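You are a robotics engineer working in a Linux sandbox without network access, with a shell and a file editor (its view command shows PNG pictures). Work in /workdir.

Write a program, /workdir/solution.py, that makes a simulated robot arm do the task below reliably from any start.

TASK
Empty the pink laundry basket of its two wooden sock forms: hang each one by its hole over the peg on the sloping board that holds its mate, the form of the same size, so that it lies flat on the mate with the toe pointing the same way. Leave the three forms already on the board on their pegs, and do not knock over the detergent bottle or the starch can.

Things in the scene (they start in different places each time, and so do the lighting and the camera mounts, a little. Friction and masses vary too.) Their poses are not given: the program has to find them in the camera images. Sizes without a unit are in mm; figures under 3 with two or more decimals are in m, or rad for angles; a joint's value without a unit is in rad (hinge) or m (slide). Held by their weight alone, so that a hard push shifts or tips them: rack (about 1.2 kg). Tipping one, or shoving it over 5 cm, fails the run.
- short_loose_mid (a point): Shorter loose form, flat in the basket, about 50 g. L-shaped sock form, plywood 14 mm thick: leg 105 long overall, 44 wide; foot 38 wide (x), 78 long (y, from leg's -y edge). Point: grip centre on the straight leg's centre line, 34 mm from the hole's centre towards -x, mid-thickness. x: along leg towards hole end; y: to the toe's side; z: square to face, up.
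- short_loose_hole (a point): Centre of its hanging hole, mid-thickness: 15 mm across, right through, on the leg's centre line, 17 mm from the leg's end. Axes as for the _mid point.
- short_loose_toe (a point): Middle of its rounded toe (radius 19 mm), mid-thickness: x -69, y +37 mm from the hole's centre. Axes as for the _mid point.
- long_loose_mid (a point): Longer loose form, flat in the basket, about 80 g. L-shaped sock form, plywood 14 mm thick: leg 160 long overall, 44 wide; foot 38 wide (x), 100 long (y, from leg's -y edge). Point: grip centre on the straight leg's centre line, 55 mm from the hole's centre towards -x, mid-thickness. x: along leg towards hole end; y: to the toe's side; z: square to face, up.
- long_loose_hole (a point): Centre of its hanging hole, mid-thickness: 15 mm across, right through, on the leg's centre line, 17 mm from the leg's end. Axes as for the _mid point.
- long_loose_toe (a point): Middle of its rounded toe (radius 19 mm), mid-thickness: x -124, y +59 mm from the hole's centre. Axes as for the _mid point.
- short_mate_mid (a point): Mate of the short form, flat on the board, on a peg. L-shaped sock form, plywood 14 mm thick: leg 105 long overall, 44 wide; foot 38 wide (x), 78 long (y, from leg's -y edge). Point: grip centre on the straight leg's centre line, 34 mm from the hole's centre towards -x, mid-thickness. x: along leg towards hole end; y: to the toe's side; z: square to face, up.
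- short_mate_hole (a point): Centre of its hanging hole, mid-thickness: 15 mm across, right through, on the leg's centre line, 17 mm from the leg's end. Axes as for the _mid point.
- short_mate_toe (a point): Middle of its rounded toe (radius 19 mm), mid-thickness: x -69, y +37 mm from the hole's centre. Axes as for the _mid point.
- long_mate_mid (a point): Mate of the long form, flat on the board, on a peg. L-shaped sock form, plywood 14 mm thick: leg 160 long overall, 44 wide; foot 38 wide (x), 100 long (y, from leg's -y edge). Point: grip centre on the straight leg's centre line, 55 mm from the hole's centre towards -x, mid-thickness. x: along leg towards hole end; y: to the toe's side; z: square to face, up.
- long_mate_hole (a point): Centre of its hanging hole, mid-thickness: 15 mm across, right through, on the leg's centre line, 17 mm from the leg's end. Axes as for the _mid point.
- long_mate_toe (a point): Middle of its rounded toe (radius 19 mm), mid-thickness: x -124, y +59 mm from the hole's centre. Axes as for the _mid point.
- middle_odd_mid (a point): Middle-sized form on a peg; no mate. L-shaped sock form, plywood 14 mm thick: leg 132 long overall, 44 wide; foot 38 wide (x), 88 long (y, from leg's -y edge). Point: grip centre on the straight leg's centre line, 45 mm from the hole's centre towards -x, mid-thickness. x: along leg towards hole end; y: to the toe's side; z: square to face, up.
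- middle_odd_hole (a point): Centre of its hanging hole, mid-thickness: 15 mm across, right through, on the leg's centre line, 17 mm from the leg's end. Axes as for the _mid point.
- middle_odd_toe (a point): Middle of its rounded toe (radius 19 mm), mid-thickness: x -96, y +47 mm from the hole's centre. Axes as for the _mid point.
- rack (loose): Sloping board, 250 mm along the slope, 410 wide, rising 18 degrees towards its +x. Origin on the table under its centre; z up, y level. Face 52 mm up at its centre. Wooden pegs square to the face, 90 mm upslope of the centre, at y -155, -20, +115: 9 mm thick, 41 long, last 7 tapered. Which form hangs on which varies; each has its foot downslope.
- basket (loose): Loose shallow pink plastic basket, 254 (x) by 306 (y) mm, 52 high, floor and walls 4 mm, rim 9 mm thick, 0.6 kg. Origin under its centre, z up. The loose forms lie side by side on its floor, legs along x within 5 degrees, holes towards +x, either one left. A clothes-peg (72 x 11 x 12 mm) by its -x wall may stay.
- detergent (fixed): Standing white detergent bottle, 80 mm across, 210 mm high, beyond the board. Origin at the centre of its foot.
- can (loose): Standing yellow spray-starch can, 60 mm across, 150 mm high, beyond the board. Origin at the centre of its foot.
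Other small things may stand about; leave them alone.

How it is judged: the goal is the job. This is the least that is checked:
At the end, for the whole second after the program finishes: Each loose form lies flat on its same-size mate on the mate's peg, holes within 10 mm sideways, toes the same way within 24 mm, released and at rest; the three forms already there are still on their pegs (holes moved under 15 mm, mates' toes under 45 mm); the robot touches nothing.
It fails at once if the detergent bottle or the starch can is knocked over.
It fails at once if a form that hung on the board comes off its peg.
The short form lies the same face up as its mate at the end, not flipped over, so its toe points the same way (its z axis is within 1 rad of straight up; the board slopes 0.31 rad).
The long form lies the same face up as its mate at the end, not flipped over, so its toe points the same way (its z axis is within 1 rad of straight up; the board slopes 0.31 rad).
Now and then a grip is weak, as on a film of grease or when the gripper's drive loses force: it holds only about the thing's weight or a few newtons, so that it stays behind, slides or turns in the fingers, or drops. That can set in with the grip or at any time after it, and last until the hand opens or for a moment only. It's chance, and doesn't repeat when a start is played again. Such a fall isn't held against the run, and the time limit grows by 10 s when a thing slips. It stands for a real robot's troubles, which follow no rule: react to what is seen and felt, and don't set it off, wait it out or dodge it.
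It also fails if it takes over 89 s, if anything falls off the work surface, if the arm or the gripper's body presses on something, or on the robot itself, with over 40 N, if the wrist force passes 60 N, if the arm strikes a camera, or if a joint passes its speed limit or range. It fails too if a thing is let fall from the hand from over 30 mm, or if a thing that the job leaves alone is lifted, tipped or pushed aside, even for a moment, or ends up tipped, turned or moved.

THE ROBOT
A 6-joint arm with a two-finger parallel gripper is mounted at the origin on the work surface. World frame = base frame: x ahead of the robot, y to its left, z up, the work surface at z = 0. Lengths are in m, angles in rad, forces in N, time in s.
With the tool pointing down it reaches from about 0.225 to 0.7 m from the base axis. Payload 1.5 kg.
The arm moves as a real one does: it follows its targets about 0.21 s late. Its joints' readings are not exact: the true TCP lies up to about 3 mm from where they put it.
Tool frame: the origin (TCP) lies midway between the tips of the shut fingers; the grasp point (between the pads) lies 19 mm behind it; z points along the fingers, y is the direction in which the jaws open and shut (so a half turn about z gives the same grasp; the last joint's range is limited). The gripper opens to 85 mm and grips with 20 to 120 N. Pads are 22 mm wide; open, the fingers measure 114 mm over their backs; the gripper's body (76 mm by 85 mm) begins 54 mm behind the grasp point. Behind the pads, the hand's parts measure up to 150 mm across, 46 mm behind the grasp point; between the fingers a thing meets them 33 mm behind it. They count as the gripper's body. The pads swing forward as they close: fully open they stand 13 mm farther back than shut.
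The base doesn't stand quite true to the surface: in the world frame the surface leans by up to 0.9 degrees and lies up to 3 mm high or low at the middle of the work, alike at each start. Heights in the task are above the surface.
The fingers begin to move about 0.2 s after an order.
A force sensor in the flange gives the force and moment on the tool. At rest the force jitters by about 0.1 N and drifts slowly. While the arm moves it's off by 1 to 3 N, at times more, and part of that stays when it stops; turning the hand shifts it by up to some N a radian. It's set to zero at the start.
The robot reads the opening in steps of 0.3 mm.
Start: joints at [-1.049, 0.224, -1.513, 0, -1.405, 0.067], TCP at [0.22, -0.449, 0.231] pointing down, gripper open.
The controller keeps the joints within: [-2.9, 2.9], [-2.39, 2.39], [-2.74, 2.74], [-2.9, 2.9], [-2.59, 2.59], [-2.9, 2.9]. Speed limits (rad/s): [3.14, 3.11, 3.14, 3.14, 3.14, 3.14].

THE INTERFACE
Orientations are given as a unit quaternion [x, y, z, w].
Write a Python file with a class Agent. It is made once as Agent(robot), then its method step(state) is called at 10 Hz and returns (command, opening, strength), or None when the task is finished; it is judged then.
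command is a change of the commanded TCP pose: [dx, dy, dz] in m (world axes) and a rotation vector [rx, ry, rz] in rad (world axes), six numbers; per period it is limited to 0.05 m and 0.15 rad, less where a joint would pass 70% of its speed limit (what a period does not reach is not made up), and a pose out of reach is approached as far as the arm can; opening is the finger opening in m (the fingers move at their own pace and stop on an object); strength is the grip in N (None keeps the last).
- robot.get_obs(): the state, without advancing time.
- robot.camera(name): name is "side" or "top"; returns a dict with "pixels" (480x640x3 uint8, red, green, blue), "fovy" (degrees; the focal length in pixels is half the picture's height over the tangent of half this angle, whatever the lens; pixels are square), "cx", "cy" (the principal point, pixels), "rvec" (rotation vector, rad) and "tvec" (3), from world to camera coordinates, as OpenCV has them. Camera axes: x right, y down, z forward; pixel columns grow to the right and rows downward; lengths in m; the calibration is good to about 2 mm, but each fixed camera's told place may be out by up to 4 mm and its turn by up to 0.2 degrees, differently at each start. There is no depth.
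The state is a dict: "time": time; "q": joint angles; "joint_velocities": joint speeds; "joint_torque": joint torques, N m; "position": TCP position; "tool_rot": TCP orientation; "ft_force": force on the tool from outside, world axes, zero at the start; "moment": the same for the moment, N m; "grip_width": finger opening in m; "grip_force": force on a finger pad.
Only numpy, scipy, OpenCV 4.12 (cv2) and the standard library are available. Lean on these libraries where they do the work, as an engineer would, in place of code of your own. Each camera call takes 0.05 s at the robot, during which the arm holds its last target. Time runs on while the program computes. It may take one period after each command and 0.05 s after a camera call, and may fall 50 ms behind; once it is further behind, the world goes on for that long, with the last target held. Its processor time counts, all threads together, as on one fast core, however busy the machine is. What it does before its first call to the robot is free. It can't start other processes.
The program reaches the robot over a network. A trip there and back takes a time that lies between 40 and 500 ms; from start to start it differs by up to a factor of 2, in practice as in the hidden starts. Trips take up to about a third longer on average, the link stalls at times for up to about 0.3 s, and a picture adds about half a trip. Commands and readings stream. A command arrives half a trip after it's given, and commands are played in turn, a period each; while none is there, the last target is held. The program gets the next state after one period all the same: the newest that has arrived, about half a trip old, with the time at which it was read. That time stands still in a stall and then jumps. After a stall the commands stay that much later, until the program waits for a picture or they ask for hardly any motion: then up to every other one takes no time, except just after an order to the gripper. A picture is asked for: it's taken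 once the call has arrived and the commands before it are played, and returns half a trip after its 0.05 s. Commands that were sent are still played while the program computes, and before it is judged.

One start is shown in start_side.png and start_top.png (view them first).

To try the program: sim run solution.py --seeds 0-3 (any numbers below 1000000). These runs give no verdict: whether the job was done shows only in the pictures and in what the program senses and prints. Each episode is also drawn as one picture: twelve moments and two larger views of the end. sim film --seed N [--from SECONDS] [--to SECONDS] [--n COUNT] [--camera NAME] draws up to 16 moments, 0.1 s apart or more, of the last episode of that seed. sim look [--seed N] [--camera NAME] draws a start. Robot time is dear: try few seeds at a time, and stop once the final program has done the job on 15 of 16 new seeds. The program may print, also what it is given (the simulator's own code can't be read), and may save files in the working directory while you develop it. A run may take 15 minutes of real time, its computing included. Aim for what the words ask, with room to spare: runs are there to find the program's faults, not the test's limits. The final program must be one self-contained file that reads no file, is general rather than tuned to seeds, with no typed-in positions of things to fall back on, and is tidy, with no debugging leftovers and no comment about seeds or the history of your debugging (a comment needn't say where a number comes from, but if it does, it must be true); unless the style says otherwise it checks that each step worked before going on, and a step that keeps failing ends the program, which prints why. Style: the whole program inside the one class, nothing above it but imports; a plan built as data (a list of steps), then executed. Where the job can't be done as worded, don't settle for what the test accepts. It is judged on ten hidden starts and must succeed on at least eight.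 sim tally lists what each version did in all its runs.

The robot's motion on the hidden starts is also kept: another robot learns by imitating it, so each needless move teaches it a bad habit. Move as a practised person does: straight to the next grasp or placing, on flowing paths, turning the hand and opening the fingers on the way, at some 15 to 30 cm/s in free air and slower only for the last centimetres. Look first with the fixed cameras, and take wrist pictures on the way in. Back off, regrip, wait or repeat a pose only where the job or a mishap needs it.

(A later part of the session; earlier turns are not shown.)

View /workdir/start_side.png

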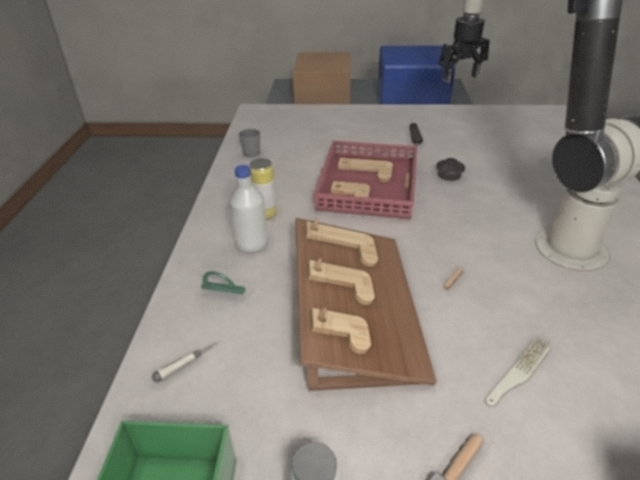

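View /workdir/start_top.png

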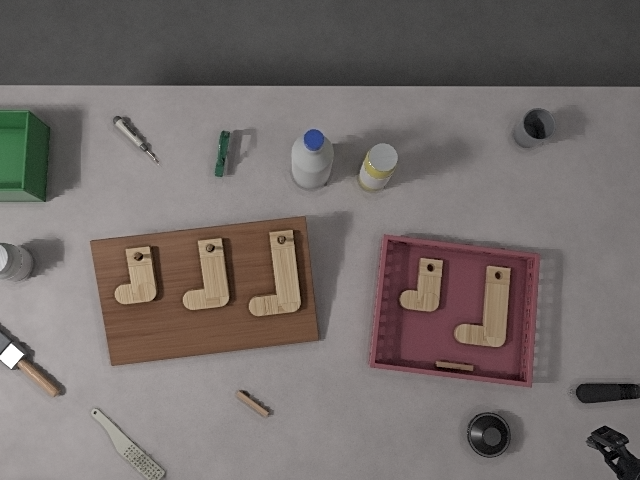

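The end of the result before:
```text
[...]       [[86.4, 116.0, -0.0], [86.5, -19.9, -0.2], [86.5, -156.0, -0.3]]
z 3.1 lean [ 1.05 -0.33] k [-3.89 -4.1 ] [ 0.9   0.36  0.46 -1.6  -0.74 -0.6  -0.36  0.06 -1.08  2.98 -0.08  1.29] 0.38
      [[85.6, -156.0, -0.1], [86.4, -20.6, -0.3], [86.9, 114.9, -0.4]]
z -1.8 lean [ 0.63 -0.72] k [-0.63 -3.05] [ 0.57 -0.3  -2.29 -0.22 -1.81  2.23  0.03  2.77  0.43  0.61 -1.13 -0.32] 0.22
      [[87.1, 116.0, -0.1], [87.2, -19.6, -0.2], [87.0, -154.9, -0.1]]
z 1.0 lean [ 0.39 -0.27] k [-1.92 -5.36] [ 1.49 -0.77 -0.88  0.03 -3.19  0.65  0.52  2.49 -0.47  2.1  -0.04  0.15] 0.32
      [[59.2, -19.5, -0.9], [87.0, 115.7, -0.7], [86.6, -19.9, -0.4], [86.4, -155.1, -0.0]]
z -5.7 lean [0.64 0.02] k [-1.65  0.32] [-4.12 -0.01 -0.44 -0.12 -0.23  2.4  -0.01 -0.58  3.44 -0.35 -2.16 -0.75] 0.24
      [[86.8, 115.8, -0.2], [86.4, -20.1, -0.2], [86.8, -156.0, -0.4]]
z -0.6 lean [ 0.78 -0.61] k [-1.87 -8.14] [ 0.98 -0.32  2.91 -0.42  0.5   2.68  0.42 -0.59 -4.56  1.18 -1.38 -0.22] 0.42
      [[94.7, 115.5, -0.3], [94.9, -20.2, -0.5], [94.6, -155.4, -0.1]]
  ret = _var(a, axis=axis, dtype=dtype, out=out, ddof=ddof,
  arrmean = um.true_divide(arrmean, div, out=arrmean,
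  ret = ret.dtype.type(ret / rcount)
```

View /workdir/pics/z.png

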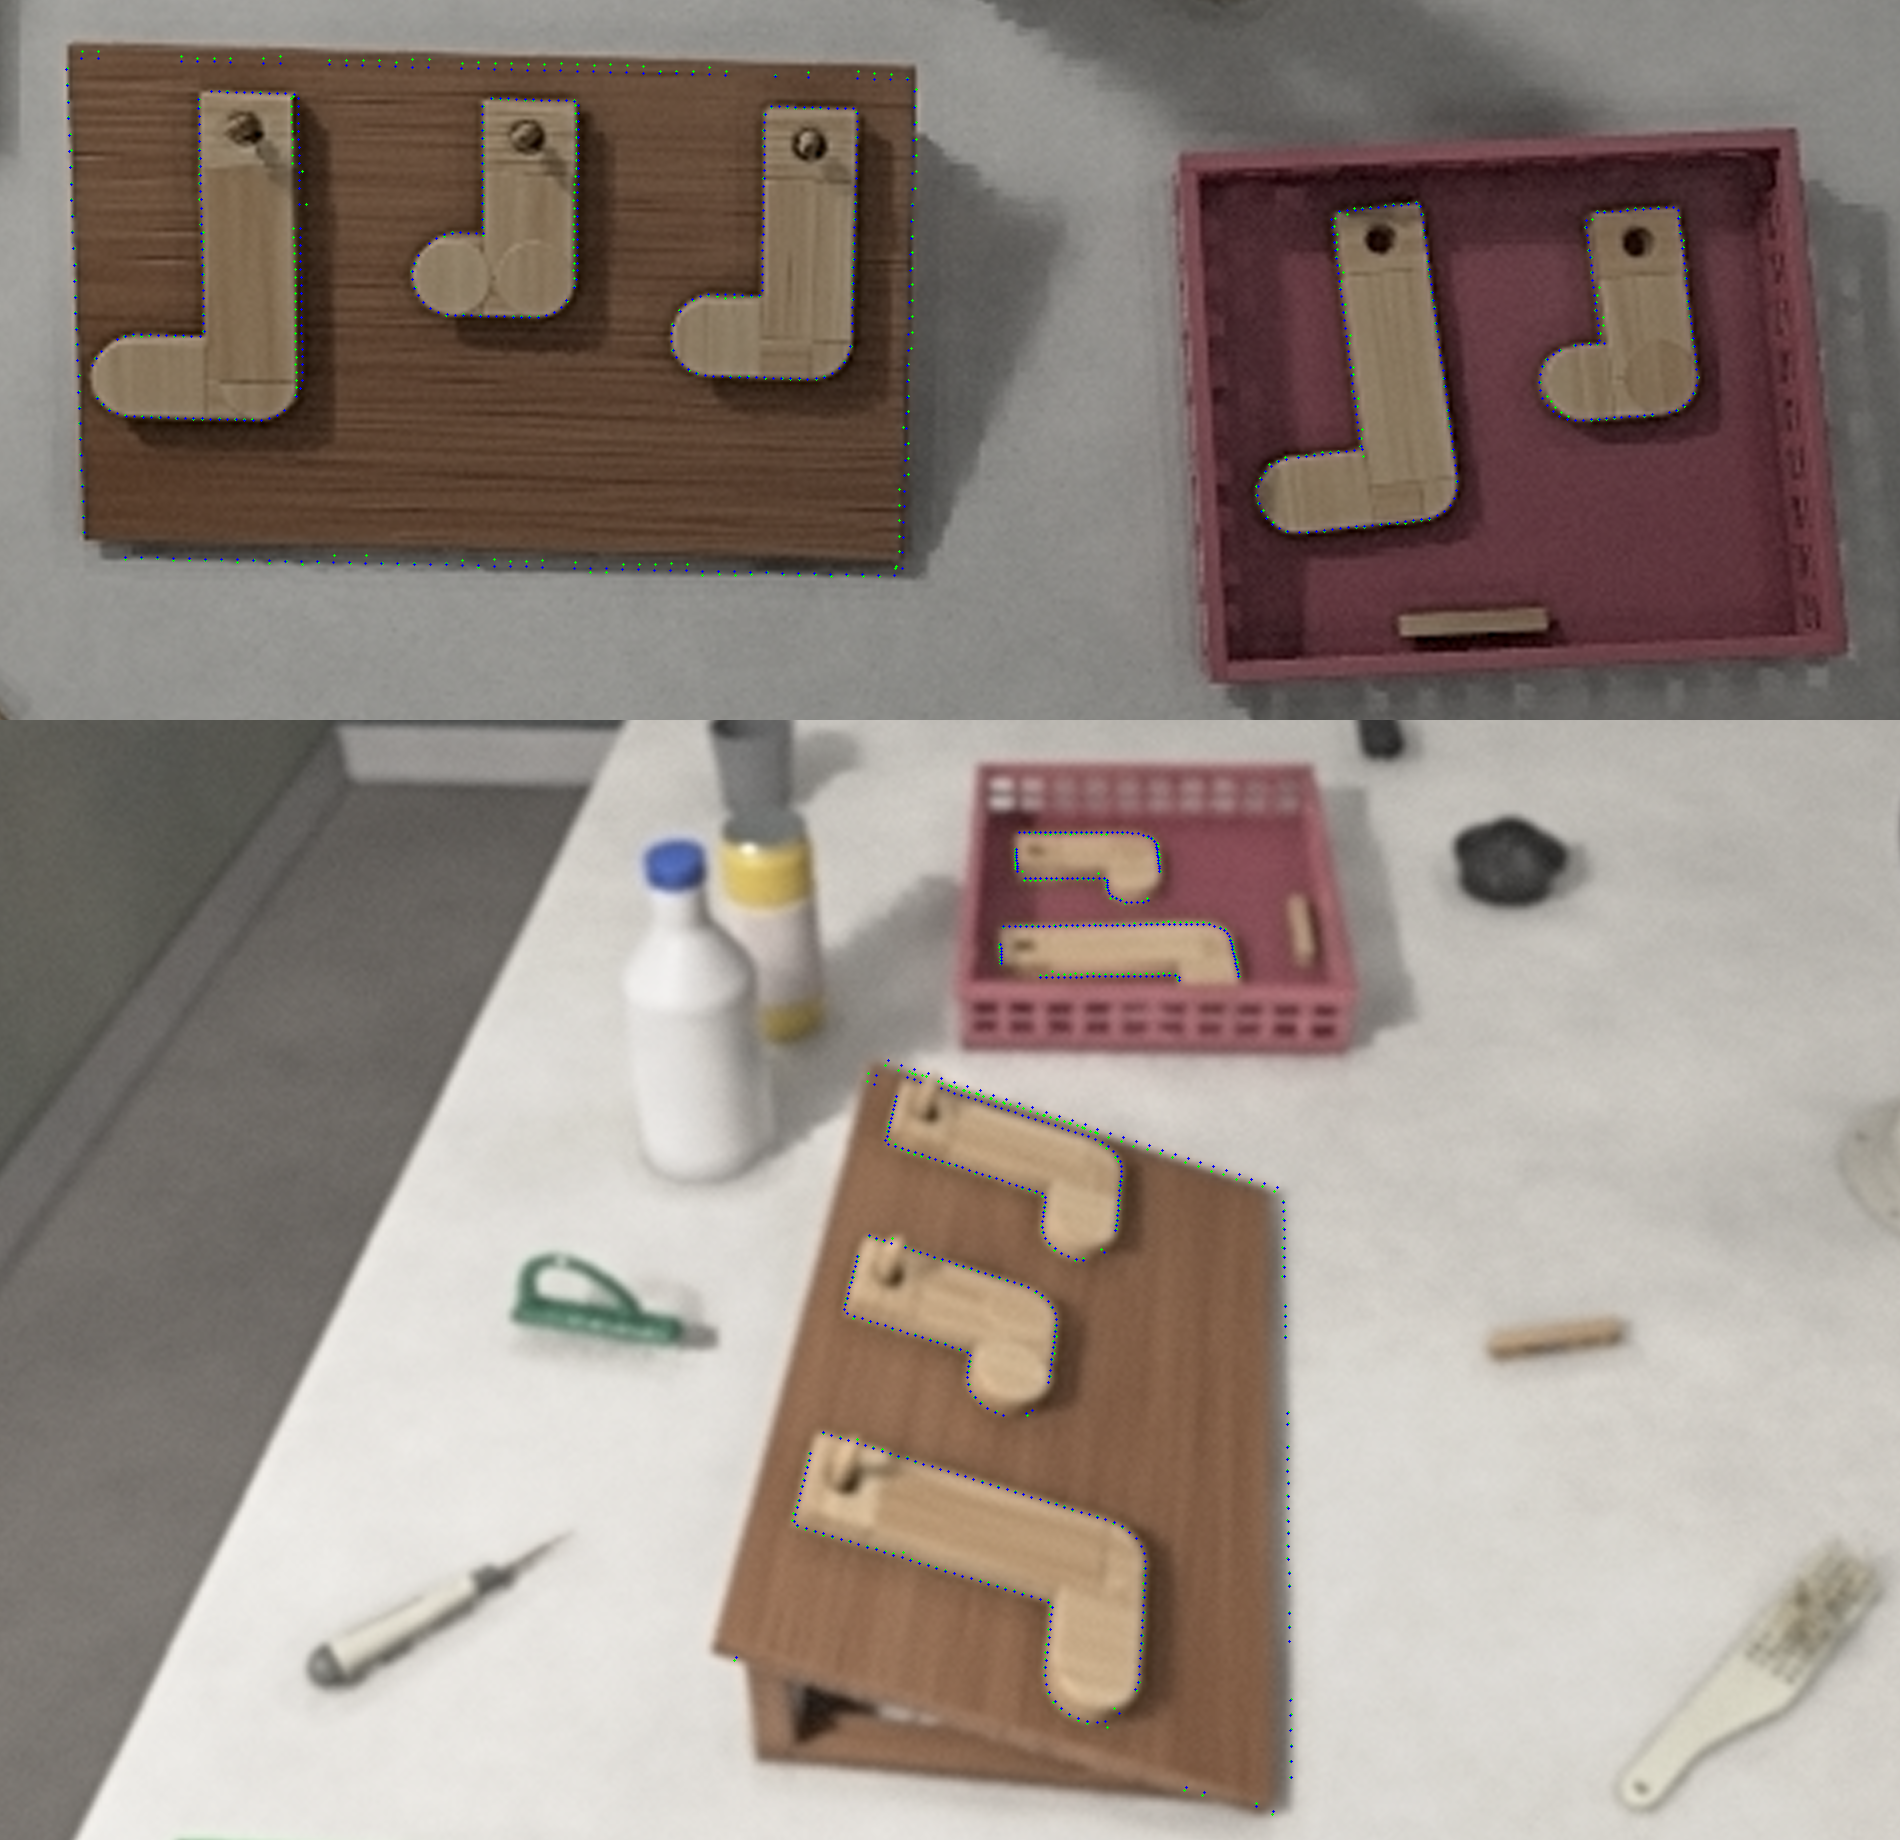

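```bash
cd /workdir; cat > solution.py <<'E'
from types import SimpleNamespace

import cv2
import numpy as np
from scipy.ndimage import convolve1d
from scipy.optimize import differential_evolution, least_squares
from scipy.spatial.transform import Rotation


class Agent:
    """Hangs the two loose sock forms on their mates' pegs.

    Poses are 4x4 matrices, lengths are in m. A form's frame lies in its top face at the
    hole's centre (x along the leg, y to the toe); the board's lies at its face's centre.
    The hole has less play than the cameras' calibration has error, so the held form is
    sighted once beside its peg, by the same camera that found the peg.
    """

    # The things.
    TOE = {"short": (-0.069, 0.037), "middle": (-0.096, 0.047), "long": (-0.124, 0.059)}
    THICK, LEG_WIDTH, LEG_END, TOE_RADIUS = 0.014, 0.044, 0.017, 0.019
    SLOPE, BOARD_HEIGHT, BOARD_HALF = np.radians(18), 0.052, (0.125, 0.205)
    PEG_X, PEG_YS, PEG_LENGTH = 0.090, (-0.155, -0.020, 0.115), 0.041
    PLAY = 0.003  # a hanging form's hole lies this far downslope of its peg
    FLOOR, RIM, BASKET_HALF = 0.004, 0.052, (0.127, 0.153)

    # The work surface in the base frame.
    SURFACE_HEIGHT, SURFACE_LEAN = -0.0044, (0.013, -0.007, 0.0)

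    # The hand.
    GRIP_X = {"short": -0.031, "long": -0.072}  # near the centre of mass, clear of the foot
    GRIP_DEPTH = 0.0135  # TCP below the top face; the tips stay short of the underside
    OPEN, STRENGTH = 0.064, 60.0

    # The motion.
    PERIOD, FAST, NEAR, SLOW, TURN_RATE = 0.1, 0.27, 0.09, 0.03, 1.0
    TRIES = 4

    def __init__(self, robot):
        self.robot = robot
        self.shapes = {size: self._shape(size) for size in self.TOE}
        self.surface = self._pose((0, 0, self.SURFACE_HEIGHT), self.SURFACE_LEAN)
        self.camera_fix = {"top": np.zeros(7), "side": np.zeros(7)}
        self.board = self.basket = self.first_views = None
        self.hung, self.loose, self.placed = {}, {}, {}
        self.state = self.target = self.in_hand = self.opening = None
        self.commands = self._execute([(self._survey,)])

    def step(self, state):
        self.state = state
        if self.target is None:
            self.target, self.opening = self._tool(), state["grip_width"]
        return next(self.commands, None)

    # ------------------------------------------------------------------ the plan

    def _execute(self, plan):
        """Runs steps (action, *arguments); a step may return steps to be run next."""
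        while plan:
            action, *arguments = plan.pop(0)
            more = yield from action(*arguments)
            plan[:0] = more or []

    def _survey(self):
        self._read_scene(self._look("top", "side"))
        yield self._command(self.target)
        return [(a, s) for s in sorted(self.loose, key=lambda s: self.loose[s][1, 3])
                for a in (self._reach, self._grip, self._carry, self._sight, self._thread, self._release)] + [(self._inspect,)]

    def _reach(self, size):
        self.in_hand = self._pose((self.GRIP_X[size], 0, -self.GRIP_DEPTH), (np.pi, 0, 0))
        grasp = self.loose[size] @ self.in_hand
        self.opening = self.OPEN
        way = [(self._back(self.target, 0.07), 0.18)] if self.placed else []
        way += [(self._back(grasp, 0.11), self.FAST), (self._back(grasp, 0.025), 0.2), (grasp, 0.05)]
        yield from self._move(way)
        yield from self._settle(0.004)

    def _grip(self, size):
        self.opening = 0.0
        yield from self._wait(lambda: self.state["grip_force"] > 10, 2.0)

    def _carry(self, size):
        beside = self._over_peg(size, self.PEG_LENGTH + 0.014, -0.062) @ self.in_hand
        edge = -self.BOARD_HALF[1] - 0.08 - self._relative(self.board, self.hung[size])[1, 3]
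        entry = self._over_peg(size, self.PEG_LENGTH + 0.022, edge) @ self.in_hand
        lift = self._pose((0, 0, 0.08)) @ self.target
        yield from self._move([(lift, 0.18), (entry, self.FAST), (beside, self.FAST)])
        yield from self._settle(0.001)

    def _sight(self, size):
        views = self._look("top", "side")
        expected = self.target @ np.linalg.inv(self.in_hand)
        seen, share = self._fit(views[:1], size, expected, (0.005, 0.005, 0, 0, 0, 0.01), (6, 3, 2))
        print("sight", size, self._relative(expected, seen)[:3, 3] * 1e3, share)
        self.in_hand = self._relative(seen, self.target)
        yield self._command(self.target)

    def _thread(self, size):
        way = [(self._over_peg(size, h) @ self.in_hand, v) for h, v in
               ((self.PEG_LENGTH + 0.012, 0.15), (self.PEG_LENGTH - 0.009, self.SLOW), (self.THICK + 0.001, 0.04))]
        yield from self._move(way)
        yield from self._settle(0.001)

    def _release(self, size):
        self.opening = self.OPEN
        yield from self._wait(lambda: self.state["grip_width"] > self.LEG_WIDTH + 0.005, 2.0)
        self.placed[size] = 1

    def _inspect(self):
        yield from self._move([(self._back(self.target, 0.09), 0.18)])
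        yield from self._settle(0.01)
        self._look("top", "side")

    def _over_peg(self, size, height, sideways=0.0):
        """Pose of a form turned like its mate, hole on the peg's axis, underside at `height`."""
        return self.hung[size] @ self._pose((self.PLAY, sideways, height))

    # ------------------------------------------------------------------ motion

    def _tool(self):
        return self._pose(self.state["position"], Rotation.from_quat(self.state["tool_rot"]).as_rotvec())

    def _command(self, pose):
        change = np.r_[pose[:3, 3] - self.target[:3, 3], self._turn(self.target, pose)]
        self.target = pose
        return change, self.opening, self.STRENGTH

    def _move(self, way, stop=lambda: False):
        """Follows [(pose, speed), ...] with rounded corners. Returns False if `stop` cut it short."""
        start = last = self.target
        times, knots = [0.0], [np.r_[start[:3, 3], 0, 0, 0]]
        for pose, speed in way:
            times.append(times[-1] + max(np.linalg.norm(pose[:3, 3] - last[:3, 3]) / speed,
                                         np.linalg.norm(self._turn(last, pose)) / self.TURN_RATE, 1e-3))
            knots.append(np.r_[pose[:3, 3], self._turn(start, pose)])
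            last = pose
        ticks = np.arange(-1, np.ceil(times[-1] / self.PERIOD) + 3) * self.PERIOD
        path = np.transpose([np.interp(ticks, times, axis) for axis in np.transpose(knots)])
        for point in convolve1d(path, np.array([1, 2, 2, 2, 1]) / 8, axis=0, mode="nearest"):
            if stop():
                return False
            pose = self._pose(turn=point[3:]) @ start
            pose[:3, 3] = point[:3]
            yield self._command(pose)
        return True

    def _wait(self, done, seconds):
        for _ in range(round(seconds / self.PERIOD)):
            if done():
                return True
            yield self._command(self.target)
        return done()

    def _settle(self, within, stop=lambda: False):
        """Lets the arm catch up with its target. Returns False if `stop` cut it short."""
        yield from self._wait(
            lambda: stop() or np.linalg.norm(self.state["position"] - self.target[:3, 3]) < within, 1.2)
        return not stop()

    # ------------------------------------------------------------------ finding things

    def _read_scene(self, views):
        """Finds the board, the basket and the five forms."""
        top = views[0]
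        self.first_views = views
        level = self._rectangle(top, top.board, self.BOARD_HEIGHT)
        self.board = level @ self._pose((0, 0, self.BOARD_HEIGHT), (0, -self.SLOPE, 0))
        self.basket = self._rectangle(top, self._largest(top.pink), self.RIM)
        floor = self.basket @ self._pose((0, 0, self.FLOOR))
        self.hung = {size: self._find_flat(top, size, self.board, self.BOARD_HALF) for size in self.TOE}
        self.loose = {size: self._find_flat(top, size, floor, self.BASKET_HALF) for size in self.GRIP_X}
        self._adjust_scene(views, level)
        self.hung = {size: self._fit([top], size, pose, self.IN_PLANE, (2,))[0] for size, pose in self.hung.items()}

    IN_PLANE = (0.02, 0.02, 0, 0, 0, 0.3)

    def _rectangle(self, view, contour, height):
        """Frame on the surface under a rectangular outline, x along its short side, away from the base."""
        points = self._on_plane(view, contour[:, 0], self.surface @ self._pose((0, 0, height)))
        centre, (along, across), angle = cv2.minAreaRect(points.astype(np.float32))
        angle = (angle + (along > across) * 90 + 90) % 180 - 90
        return self.surface @ self._planar((*centre, np.radians(angle)))

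    def _find_flat(self, view, size, support, half):
        """Pose of the form of this size that lies flat within a rectangular support."""
        plane, shape = support @ self._pose((0, 0, self.THICK)), self.shapes[size]
        _, _, stats, centres = cv2.connectedComponentsWithStats(view.wood.astype(np.uint8))
        best, best_score = None, 0.5
        for area, centre in zip(stats[1:, cv2.CC_STAT_AREA], self._on_plane(view, centres[1:], plane)):
            if area < 600 or np.any(np.abs(centre) > half):
                continue
            poses = np.array([plane @ self._planar((*centre, yaw)) @ self._pose(-shape.face.mean(0))
                              for yaw in np.linspace(-0.6, 0.6, 13)])
            scores = self._overlap([view], size, poses) / area
            if scores.max() > best_score:
                best, best_score = poses[scores.argmax()], scores.max()
        if best is None:
            raise LookupError(f"a {size} form is not to be seen")
        return self._fit([view], size, best, self.IN_PLANE, (5, 2))[0]

    def _adjust_scene(self, views, level):
        """Fits board, forms and small camera corrections together, so that both pictures agree."""
        tilt = self._relative(level, self.board)
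        on_pegs = sorted(self.hung, key=lambda size: self._relative(level, self.hung[size])[1, 3])
        sizes = on_pegs + list(self.loose)
        camera_spread = np.tile([0.002] * 6 + [0.03], 2)

        def arrange(x):
            for view, fix in zip(views, x[:14].reshape(2, 7)):
                self.camera_fix[view.name] = fix.copy()
                self._aim(view)
            board = level @ self._planar(x[14:17]) @ tilt
            poses = [board @ self._pose((self.PEG_X - self.PLAY, y, self.THICK), (0, 0, yaw))
                     for y, yaw in zip(self.PEG_YS, x[17:20])]
            return board, poses + [pose @ self._planar(shift)
                                   for pose, shift in zip(self.loose.values(), x[20:].reshape(2, 3))]

        def errors(x, edges):
            poses = arrange(x)[1]
            return np.concatenate([self._edge_errors(view, poses[i], found) for view, i, found in edges]
                                  + [x[:14] / camera_spread])

        x = np.zeros(26)
        poses = [self.hung[size] for size in on_pegs] + list(self.loose.values())
        for used, reach in ((views[:1], 2), (views, 6), (views, 2)):
            edges = [(view, i, self._edges(view, size, poses[i], reach))
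                     for view in used for i, size in enumerate(sizes)]
            x = least_squares(errors, x, args=(edges,), loss="soft_l1", x_scale="jac", max_nfev=6).x
            self.board, poses = arrange(x)
        self.hung, self.loose = dict(zip(on_pegs, poses)), dict(zip(self.loose, poses[3:]))

    def _overlap(self, views, size, poses):
        """For each pose, the pixels of wood that the form would cover, less those of background."""
        shape = self.shapes[size]
        points = shape.face @ poses[:, :3, :3].transpose(0, 2, 1) + poses[:, None, :3, 3]
        scores = np.zeros(len(poses))
        for view in views:
            pixels = self._project(view, points).astype(np.float32)
            ray = view.eye - points.mean(1)
            slant = np.abs(np.sum(ray * poses[:, :3, 2], 1)) / np.linalg.norm(ray, axis=1) ** 3
            scores += (cv2.remap(view.evidence, pixels, None, cv2.INTER_LINEAR).mean(1)
                       * shape.area * slant * view.focal ** 2)
        return scores

    def _fit(self, views, size, guess, spread, reaches):
        """Pulls a form's outline onto the pictures' edges. Returns its pose and the share that fits.

        `spread` is the guess's uncertainty in its own six axes; an axis with none is held.
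        """
        basis = np.diag(spread)[np.nonzero(spread)]

        def pose(x):
            return guess @ self._pose(*np.split(x @ basis, 2))

        def errors(x, edges):
            at = pose(x)
            return np.concatenate([self._edge_errors(view, at, found) for view, found in edges] + [x])

        x = np.zeros(len(basis))
        for reach in reaches:
            edges = [(view, self._edges(view, size, pose(x), reach)) for view in views]
            result = least_squares(errors, x, args=(edges,), loss="soft_l1", f_scale=0.4, max_nfev=12)
            x = result.x
        return pose(x), np.sum(np.abs(result.fun[:-len(x)]) < 0.7) / len(self.shapes[size].rim) / len(views)

    def _edges(self, view, size, pose, reach):
        """Looks for the wood's edge within `reach` pixels across each point of a form's silhouette."""
        shape = self.shapes[size]
        points = shape.rim.copy()
        ray = self._apply(np.linalg.inv(pose), view.eye) - points
        flank = np.sum(ray * shape.outward, 1) / np.linalg.norm(ray, axis=1)
        points[flank > 0, 2] = -self.THICK
        pixels = self._project(view, self._apply(pose, points))
        along = self._project(view, self._apply(pose, points + 1e-3 * shape.along)) - pixels
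        across = np.c_[-along[:, 1], along[:, 0]] / np.linalg.norm(along, axis=1)[:, None]

        offsets = np.arange(-reach - 3, reach + 3.1, 0.5)
        scan = (pixels[:, None] + offsets[:, None] * across[:, None]).astype(np.float32)
        colour = cv2.remap(view.image, scan, None, cv2.INTER_CUBIC)
        evidence = cv2.remap(view.evidence, scan, None, cv2.INTER_LINEAR)
        slope = np.linalg.norm(np.gradient(colour, axis=1), axis=2)
        before, here, after = slope[:, 5:-7], slope[:, 6:-6], slope[:, 7:-5]
        score = here * ((here > before) & (here >= after) & (evidence[:, :-12] > 0.5) & (evidence[:, 12:] < -0.5))
        rows = np.flatnonzero(score.max(1) > 0.02)
        peak = rows, score[rows].argmax(1)
        shift = offsets[peak[1] + 6] + 0.25 * (before - after)[peak] / (before - 2 * here + after)[peak]
        weight = np.where(flank[rows] > 0.03, 0.4, 1.0)  # a shaded flank blurs the edge
        return points[rows], pixels[rows] + shift[:, None] * across[rows], across[rows] * weight[:, None]

    def _edge_errors(self, view, pose, edges):
        points, pixels, across = edges
        return np.sum((self._project(view, self._apply(pose, points)) - pixels) * across, 1)

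    # ------------------------------------------------------------------ pictures

    def _look(self, *names):
        return [self._view(name, self.robot.camera(name)) for name in names]

    def _view(self, name, shot):
        """A picture, white-balanced on the grey table and sorted by colour, with its camera."""
        image = shot["pixels"].astype(np.float32)
        sample = image[140::6, 140:560:6].reshape(-1, 3)
        tint = np.ptp(sample, axis=1) / (sample.max(1) + 1)
        image /= np.median(sample[tint <= np.percentile(tint, 60)], axis=0)
        smooth = cv2.GaussianBlur(image, (0, 0), 0.7)
        hue, saturation, value = cv2.split(cv2.cvtColor(smooth, cv2.COLOR_RGB2HSV))
        warm = (hue > 10) & (hue < 55) & (saturation > 0.15) & (value > 0.2)
        board = self._largest(warm)

        # The forms are less red than the board; the split is learnt from the board's own pixels.
        paleness = cv2.convertScaleAbs(smooth[..., 1] / (smooth[..., 0] + 1e-3), alpha=255)
        on_board = cv2.drawContours(np.zeros_like(paleness), [board], 0, 1, cv2.FILLED) > 0
        split = cv2.threshold(paleness[on_board], 0, 1, cv2.THRESH_OTSU)[0]
        wood = warm & (paleness > split) & (value > 0.4)
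        black = (value < 0.4) & (saturation < 0.25)

        # Evidence for a form: +1 on wood, -1 on background, 0 where the black hand may hide it.
        view = SimpleNamespace(
            name=name, image=image, board=board, wood=wood,
            pink=(hue > 315) & (saturation > 0.3) & (value > 0.2),
            evidence=wood.astype(np.float32) * 2 - 1 + black,
            told=self._pose(shot["tvec"], shot["rvec"]), centre=np.array([shot["cx"], shot["cy"]]),
            focal=len(image) / 2 / np.tan(np.radians(shot["fovy"]) / 2))
        self._aim(view)
        return view

    def _aim(self, view):
        """Applies a camera's correction: shift, turn and radial distortion."""
        fix = self.camera_fix[view.name]
        view.from_world = self._pose(fix[:3], fix[3:6]) @ view.told
        view.eye = -view.from_world[:3, 3] @ view.from_world[:3, :3]
        view.distortion = fix[6]

    def _project(self, view, points):
        local = self._apply(view.from_world, points)
        flat = local[..., :2] / local[..., 2:]
        return flat * (1 + view.distortion * np.sum(flat ** 2, -1, keepdims=True)) * view.focal + view.centre

    @staticmethod
    def _on_plane(view, pixels, plane):
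        """Where the pixels' rays meet a frame's xy plane, in that frame (distortion neglected)."""
        rays = ((pixels - view.centre) / view.focal)[None]
        return cv2.perspectiveTransform(rays, np.linalg.inv((view.from_world @ plane)[:3, [0, 1, 3]]))[0]

    @staticmethod
    def _largest(mask):
        mask = cv2.morphologyEx(mask.astype(np.uint8), cv2.MORPH_OPEN, np.ones((3, 3)))
        contours = cv2.findContours(mask, cv2.RETR_EXTERNAL, cv2.CHAIN_APPROX_NONE)[0]
        if not contours:
            raise LookupError("nothing of the colour looked for is in the picture")
        return max(contours, key=cv2.contourArea)

    # ------------------------------------------------------------------ geometry

    def _shape(self, size):
        """A form's outline, points along it with their directions, and points over its middle plane."""
        (x, y), radius, half = self.TOE[size], self.TOE_RADIUS, self.LEG_WIDTH / 2
        toe = [(x + radius * np.cos(a), y + radius * np.sin(a)) for a in np.linspace(0, np.pi, 19)]
        heel = [(x - radius * np.cos(a), radius - half - radius * np.sin(a)) for a in np.linspace(0, np.pi / 2, 10)]
        outline = np.array([(self.LEG_END, -half), (self.LEG_END, half), (x + radius, half)] + toe + heel, np.float32)
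        corners = np.c_[outline, np.zeros(len(outline))]
        rim, along = [], []
        for a, b in zip(corners, np.roll(corners, -1, 0)):
            length = np.linalg.norm(b - a)
            count = max(1, round(length / 0.003))
            rim += [a + (b - a) * (i + 0.5) / count for i in range(count)]
            along += [(b - a) / length] * count
        face = [point for point in self._grid(outline.min(0) + 0.003, outline.max(0) - 0.003, -self.THICK / 2)
                if cv2.pointPolygonTest(outline, point[:2], False) > 0]
        return SimpleNamespace(corners=corners, rim=np.array(rim), along=np.array(along),
                               outward=np.cross(along, (0, 0, 1)), face=np.array(face), area=cv2.contourArea(outline))

    @staticmethod
    def _grid(low, high, z, pitch=0.006):
        xs, ys = np.meshgrid(*(np.linspace(a, b, round((b - a) / pitch) + 1) for a, b in zip(low, high)))
        return np.c_[xs.ravel(), ys.ravel(), np.full(xs.size, z)]

    @staticmethod
    def _pose(position=(0, 0, 0), turn=(0, 0, 0)):
        pose = np.eye(4)
        pose[:3, :3], pose[:3, 3] = cv2.Rodrigues(np.array(turn, float))[0], position
        return pose

    def _planar(self, shift):
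        return self._pose((shift[0], shift[1], 0), (0, 0, shift[2]))

    def _back(self, tool, distance):
        return tool @ self._pose((0, 0, -distance))

    @staticmethod
    def _apply(pose, points):
        return points @ pose[:3, :3].T + pose[:3, 3]

    @staticmethod
    def _relative(frame, pose):
        return np.linalg.solve(frame, pose)

    @staticmethod
    def _turn(start, end):
        return Rotation.from_matrix(end[:3, :3] @ start[:3, :3].T).as_rotvec()
E
cat > off.py <<'E'
import pickle,time,numpy as np,cv2
from solution import Agent
np.set_printoptions(precision=1,suppress=True,linewidth=170)
for i in range(6):
    d=pickle.load(open(f'data/s{i}.pkl','rb'))
    class R: camera=staticmethod(lambda n:d[n][0])
    a=Agent(R);t=time.process_time();v=a._look('top','side');t1=time.process_time();a._read_scene(v);print(i,round(t1-t,2),round(time.process_time()-t1,2),*[f*1e3 for f in a.camera_fix.values()])
    print('  ',{k:a._relative(a.board,p)[:2,3]*1e3 for k,p in a.hung.items()},{k:p[:3,3]*1e3 for k,p in a.loose.items()})
E
OPENBLAS_NUM_THREADS=1 python3 off.py
```

```text
0 0.05 0.22 [-1.9 -1.7 -2.5  1.7 -0.9  1.6 -3.4] [ 1.6 -7.2  0.2 -8.2  0.  -0.6  9.8]
   {'middle': array([  87.1, -155.3]), 'short': array([ 87.1, -19.9]), 'long': array([ 87.2, 115.4])} {'short': array([ 553.6, -380.9,   19.5]), 'long': array([ 595.5, -247.7,   21.6])}
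1 0.04 0.23 [-0.7  0.5 -5.5 -0.5 -7.5 -0.6 -4.7] [-0.7 -1.9 -0.1 -2.9 -0.6  1.  -4.5]
   {'middle': array([  88.5, -155.4]), 'short': array([ 88.7, -19.8]), 'long': array([ 86.1, 114.6])} {'short': array([ 550.8, -373. ,   19.6]), 'long': array([ 569.1, -243.4,   21.4])}
2 0.03 0.23 [-1.9 -0.1 -3.4  0.  -0.9  1.9 -9.7] [ 0.  -3.4  0.5 -6.9 -1.6 -1.  16.6]
   {'long': array([  87.1, -155.3]), 'short': array([ 87.1, -19.8]), 'middle': array([ 87.1, 115.4])} {'short': array([ 591.3, -364.5,   20. ]), 'long': array([ 608.3, -231.6,   21.9])}
3 0.04 0.24 [-1.1 -0.1 -1.3  0.4 -0.   0.1  0.1] [ 0.1 -3.4 -0.1 -2.2  0.6 -1.3 19.9]
   {'long': array([  87.4, -155.3]), 'middle': array([ 87. , -19.9]), 'short': array([ 86.9, 115.5])} {'short': array([ 603.8, -234.4,   21.8]), 'long': array([ 567.6, -368.4,   19.8])}
4 0.03 0.22 [ -3.7   0.2  -0.5  -0.4  -1.5   2.7 -21.8] [-0.2 -2.7  1.2 -7.9 -2.4 -1.4 20.1]
   {'short': array([  87. , -155.3]), 'long': array([ 86.9, -20. ]), 'middle': array([ 87.1, 115.1])} {'short': array([ 620.1, -363.6,   20.2]), 'long': array([ 598.3, -229.2,   21.8])}
5 0.04 0.25 [ -0.6  -0.7  -1.5   0.2   0.1   2.4 -10.4] [  0.5 -13.   -0.8 -10.2  -2.3   0.2  46.8]
   {'middle': array([  87.2, -155.1]), 'short': array([ 87.2, -20.4]), 'long': array([ 86.9, 115.4])} {'short': array([ 579.7, -335.9,   20.3]), 'long': array([ 582.7, -204.2,   22. ])}
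```

```bash
cd /workdir; python3 - <<'E'
s=open('solution.py').read()
a=s.index("    def _find_flat");b=s.index("    def _adjust_scene")
s=s[:a]+'''    def _find_flat(self, view, sizes, support, half):
        """Poses of the forms of these sizes, smallest first, that lie flat on a rectangular support."""
        plane = support @ self._pose((0, 0, self.THICK))
        _, _, stats, centres = cv2.connectedComponentsWithStats(view.wood.astype(np.uint8))
        centres = self._on_plane(view, centres[1:], plane)[np.argsort(stats[1:, cv2.CC_STAT_AREA])]
        centres = centres[np.all(np.abs(centres) < half, 1)][-len(sizes):]
        found = {}
        for size, centre in zip(sizes, centres):
            to_hole = self._planar(-self.shapes[size].face.mean(0) * (1, 1, 0))
            poses = np.array([plane @ self._planar((*centre, yaw)) @ to_hole for yaw in np.linspace(-0.6, 0.6, 25)])
            guess = poses[self._overlap([view], size, poses).argmax()]
            pose, share = self._fit([view], size, guess, self.IN_PLANE, (5, 2))
            if share > 0.5:
                found[size] = pose
        if len(found) < len(sizes):
            raise LookupError("not all of the forms are to be seen")
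        return found

'''+s[b:]
s=s.replace("{size: self._find_flat(top, size, self.board, self.BOARD_HALF) for size in self.TOE}",'self._find_flat(top, ("short", "middle", "long"), self.board, self.BOARD_HALF)')
s=s.replace("{size: self._find_flat(top, size, floor, self.BASKET_HALF) for size in self.GRIP_X}",'self._find_flat(top, ("short", "long"), floor, self.BASKET_HALF)')
open('solution.py','w').write(s)
E
OPENBLAS_NUM_THREADS=1 python3 off.py
cat > touch_tail.py <<'E'

Base=Agent
np.set_printoptions(precision=1,suppress=True,linewidth=250)
class Agent(Base):
    def _survey(self):
        self._read_scene(self._look("top","side")); self.opening=0.0
        first=True
        for name,F in [(('L',k),p) for k,p in sorted(self.loose.items(),key=lambda a:a[1][1,3])]+[(('H',k),p) for k,p in sorted(self.hung.items(),key=lambda a:a[1][1,3])][::2]:
            g=F@self._pose((-.045,0,0),(np.pi,0,0))
            yield from self._move(([] if first else [(self._back(self.target,.13),.2)])+[(self._back(g,.1),.27),(self._back(g,.008),.1)]);first=False
            yield from self._wait(lambda:False,.9)
            f0=self.state['ft_force'].copy();log=[]
            print(name,g[:3,3]*1e3,'track',(self.state['position']-self.target[:3,3])*1e3,'f0',f0)
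            for i in range(45):
                f=(self.state['ft_force']-f0)@F[:3,2]
                log.append((self._relative(F,self.target)[2,3]*1e3,self._relative(F,self._tool())[2,3]*1e3,f))
                if f>2.5:break
                yield self._command(self._back(self.target,-.0004))
            for i in range(5):
                yield self._command(self.target)
                log.append((self._relative(F,self.target)[2,3]*1e3,self._relative(F,self._tool())[2,3]*1e3,(self.state['ft_force']-f0)@F[:3,2]))
            print(np.array(log[-9:]).T)
        yield from self._move([(self._back(self.target,.1),.2)])
E
cat solution.py touch_tail.py > touch.py; sim run touch.py --seeds 0-2
```

```text
0 0.04 0.22 [-0.4 -1.4 -1.3  1.9  0.6  0.9 11.3] [ 1.3 -2.  -0.7 -0.1  0.7 -1.1 -2.5]
   {'middle': array([  87. , -155.4]), 'short': array([ 87.1, -19.9]), 'long': array([ 87.2, 115.3])} {'short': array([ 554. , -379.3,   12.5]), 'long': array([ 595.9, -246. ,   14.6])}
1 0.04 0.22 [ -0.6   0.2  -1.9  -0.3  -0.8  -0.6 -11.2] [-0.4 -5.6 -0.7  0.6 -0.8  1.9 -1.6]
   {'short': array([  87. , -155.3]), 'long': array([ 86.9, -20.1]), 'middle': array([ 87.1, 115.3])} {'short': array([ 551. , -367.5,   12.7]), 'long': array([ 569. , -236.9,   14.5])}
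2 0.04 0.19 [ 0.4  0.  -2.   0.1  1.2  1.   2.9] [-0.3 -0.3 -0.7  0.1 -0.9 -1.1  5.4]
   {'long': array([  87. , -155.4]), 'short': array([ 87.1, -19.8]), 'middle': array([ 87.2, 115.4])} {'short': array([ 591.8, -361.5,   13. ]), 'long': array([ 608.8, -228.4,   14.9])}
3 0.04 0.2 [ 1.1  0.1 -0.5  0.3  1.8 -0.3  3.8] [-0.2 -0.1 -1.6  4.6  1.2 -1.5  5.7]
   {'long': array([  87.1, -155.5]), 'middle': array([ 87. , -19.9]), 'short': array([ 87. , 115.6])} {'short': array([ 604.5, -231.9,   14.8]), 'long': array([ 568.1, -366. ,   12.8])}
4 0.04 0.21 [-0.2  0.5  0.3 -0.5  0.6  1.8 -7.3] [-0.4 -0.1  0.3 -0.6 -1.6 -1.9 -3.4]
   {'short': array([  86.9, -155.4]), 'long': array([ 86.8, -20. ]), 'middle': array([ 87.2, 115. ])} {'short': array([ 621. , -359. ,   13.3]), 'long': array([ 598.9, -224.6,   14.9])}
5 0.04 0.21 [ 0.  -0.6 -1.1  0.3  1.7  2.  -0.6] [ 0.4 -5.7 -1.9 -0.9 -1.8 -0.2 20.2]
   {'middle': array([  87.1, -155. ]), 'short': array([ 87.2, -20.3]), 'long': array([ 87. , 115.4])} {'short': array([ 580.4, -335. ,   13.3]), 'long': array([ 583.1, -203. ,   15. ])}
seed 0: ran (26.64 s, 0.17 s of it while the program computed)
  peaks (forces smoothed over 0.04 s; joint_speed as a share of its limit): {'wrist_N': 12.4, 'joint_speed': 0.19}
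  printed:
    ('L', 'short') [ 510.6 -367.3   12.4] track [ 0.1 -0.3  0.6] f0 [-5.2 -0.9  0.2]
    [[ 3.6  3.2  2.8  2.4  2.4  2.4  2.4  2.4  2.4]
     [ 5.3  4.9  4.5  4.3  4.3  4.3  4.3  4.3  4.3]
     [-0.3 -0.1  0.2  3.3  5.5  8.6  9.6  9.6  9.9]]
    ('L', 'long') [ 552.4 -234.5   14.4] track [ 0.1 -0.3  0.6] f0 [-4.9 -1.1  0.4]
    [[ 2.8  2.4  2.   1.6  1.6  1.6  1.6  1.6  1.6]
     [ 4.6  4.2  3.8  3.7  3.6  3.6  3.6  3.6  3.6]
     [ 0.2  0.2  0.4  4.2  8.  10.3 11.7 11.9 12.1]]
    ('H', 'middle') [562.5  60.4  78.7] track [-0.9 -0.5 -0.3] f0 [-5.3 -1.5 -1.3]
    [[ 1.6  1.2  0.8  0.4  0.4  0.4  0.4  0.4  0.4]
     [ 3.3  2.9  2.5  2.4  2.3  2.2  2.1  2.   2. ]
     [-0.3  0.2  0.3  5.9  8.3  8.7  9.7 10.  10.2]]
    ('H', 'long') [588.9 329.5  82.4] track [ 0.1 -0.2  0.6] f0 [-5.2 -1.1 -1.1]
    [[ 0.8  0.4  0.  -0.4 -0.4 -0.4 -0.4 -0.4 -0.4]
     [ 3.   2.6  2.2  1.8  1.8  1.7  1.6  1.6  1.6]
     [ 0.1 -0.2 -0.1  2.9  3.8  7.   8.   8.   8. ]]
seed 1: ran (27.37 s, 0.16 s of it while the program computed)
  peaks (forces smoothed over 0.04 s; joint_speed as a share of its limit): {'wrist_N': 15.48, 'joint_speed': 0.18}
  printed:
    ('L', 'short') [ 506.1 -362.9   12.4] track [ 0.1 -0.3  0.6] f0 [ 1.6  4.5 -0.2]
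    [[ 3.2  2.8  2.4  2.   2.   2.   2.   2.   2. ]
     [ 5.2  4.8  4.4  4.4  4.3  4.3  4.3  4.3  4.3]
     [ 1.2  1.2  1.9  4.8  8.7 10.4 12.9 13.7 14.2]]
    ('L', 'long') [ 523.8 -234.5   14.2] track [ 0.1 -0.4  0.6] f0 [1.5 3.8 0.6]
    [[ 2.8  2.4  2.   1.6  1.6  1.6  1.6  1.6  1.6]
     [ 4.8  4.4  4.   4.   3.9  3.9  3.9  3.9  3.9]
     [-0.1  0.2  1.5  4.3  8.8 11.6 13.7 14.5 14.9]]
    ('H', 'short') [586.3 101.6  79.3] track [ 0.  -0.   0.5] f0 [0.1 4.4 0.5]
    [[ 0.8  0.4  0.  -0.4 -0.4 -0.4 -0.4 -0.4 -0.4]
     [ 2.8  2.4  2.   1.9  1.8  1.7  1.5  1.5  1.4]
     [ 1.   0.5  1.1  6.9  9.1 10.1 11.5 12.  12.5]]
    ('H', 'middle') [556.8 370.8  82.7] track [ 0.1 -0.2  0.7] f0 [0.5 4.2 1.7]
    [[ 0.4  0.  -0.4 -0.8 -0.8 -0.8 -0.8 -0.8 -0.8]
     [ 2.3  2.2  1.9  1.6  1.6  1.5  1.3  1.3  1.3]
     [-0.1 -0.  -0.1  5.1  7.2  9.3 10.2 10.4 10.5]]
seed 2: ran (26.66 s, 0.14 s of it while the program computed)
  peaks (forces smoothed over 0.04 s; joint_speed as a share of its limit): {'wrist_N': 13.63, 'joint_speed': 0.2}
  printed:
    ('L', 'short') [ 547.1 -356.6   12.8] track [ 0.1 -0.3  0.6] f0 [0.2 0.6 1.3]
    [[ 2.8  2.4  2.   1.6  1.6  1.6  1.6  1.6  1.6]
     [ 5.   4.7  4.2  3.9  3.9  3.9  3.8  3.8  3.8]
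     [-0.1 -0.3 -0.3  2.8  3.9  7.8  9.9 10.7 10.8]]
    ('L', 'long') [ 564.4 -222.1   14.7] track [ 0.1 -0.3  0.6] f0 [-0.4  0.5  0.7]
    [[ 2.4  2.   1.6  1.2  1.2  1.2  1.2  1.2  1.2]
     [ 4.5  4.   3.7  3.5  3.5  3.5  3.5  3.5  3.5]
     [-0.5 -0.1 -0.2  3.6  8.  10.  12.3 13.  13.2]]
    ('H', 'long') [551.5  62.2  78.5] track [-0.7 -0.4 -0.1] f0 [-0.4  1.9  1.5]
    [[ 2.8  2.4  2.   1.6  1.6  1.6  1.6  1.6  1.6]
     [ 5.3  4.7  4.3  4.2  4.1  3.9  3.8  3.6  3.6]
     [-1.  -0.7 -1.5  4.3  6.3  7.9  9.4 10.8 11.4]]
    ('H', 'middle') [572.8 332.2  82.3] track [ 0.2 -0.2  0.7] f0 [-0.5  0.5  0.9]
    [[ 2.   1.6  1.2  0.8  0.8  0.8  0.8  0.8  0.8]
     [ 4.1  3.7  3.3  3.2  3.2  3.   2.9  2.9  2.9]
     [ 0.5  0.5  0.2  6.5  7.2  9.1 10.3 10.5 10.7]]
seed 0 drawn, picture: /workdir/pics/film_9_0.png
seed 1 drawn, picture: /workdir/pics/film_9_1.png
seed 2 drawn, picture: /workdir/pics/film_9_2.png
3 run
```

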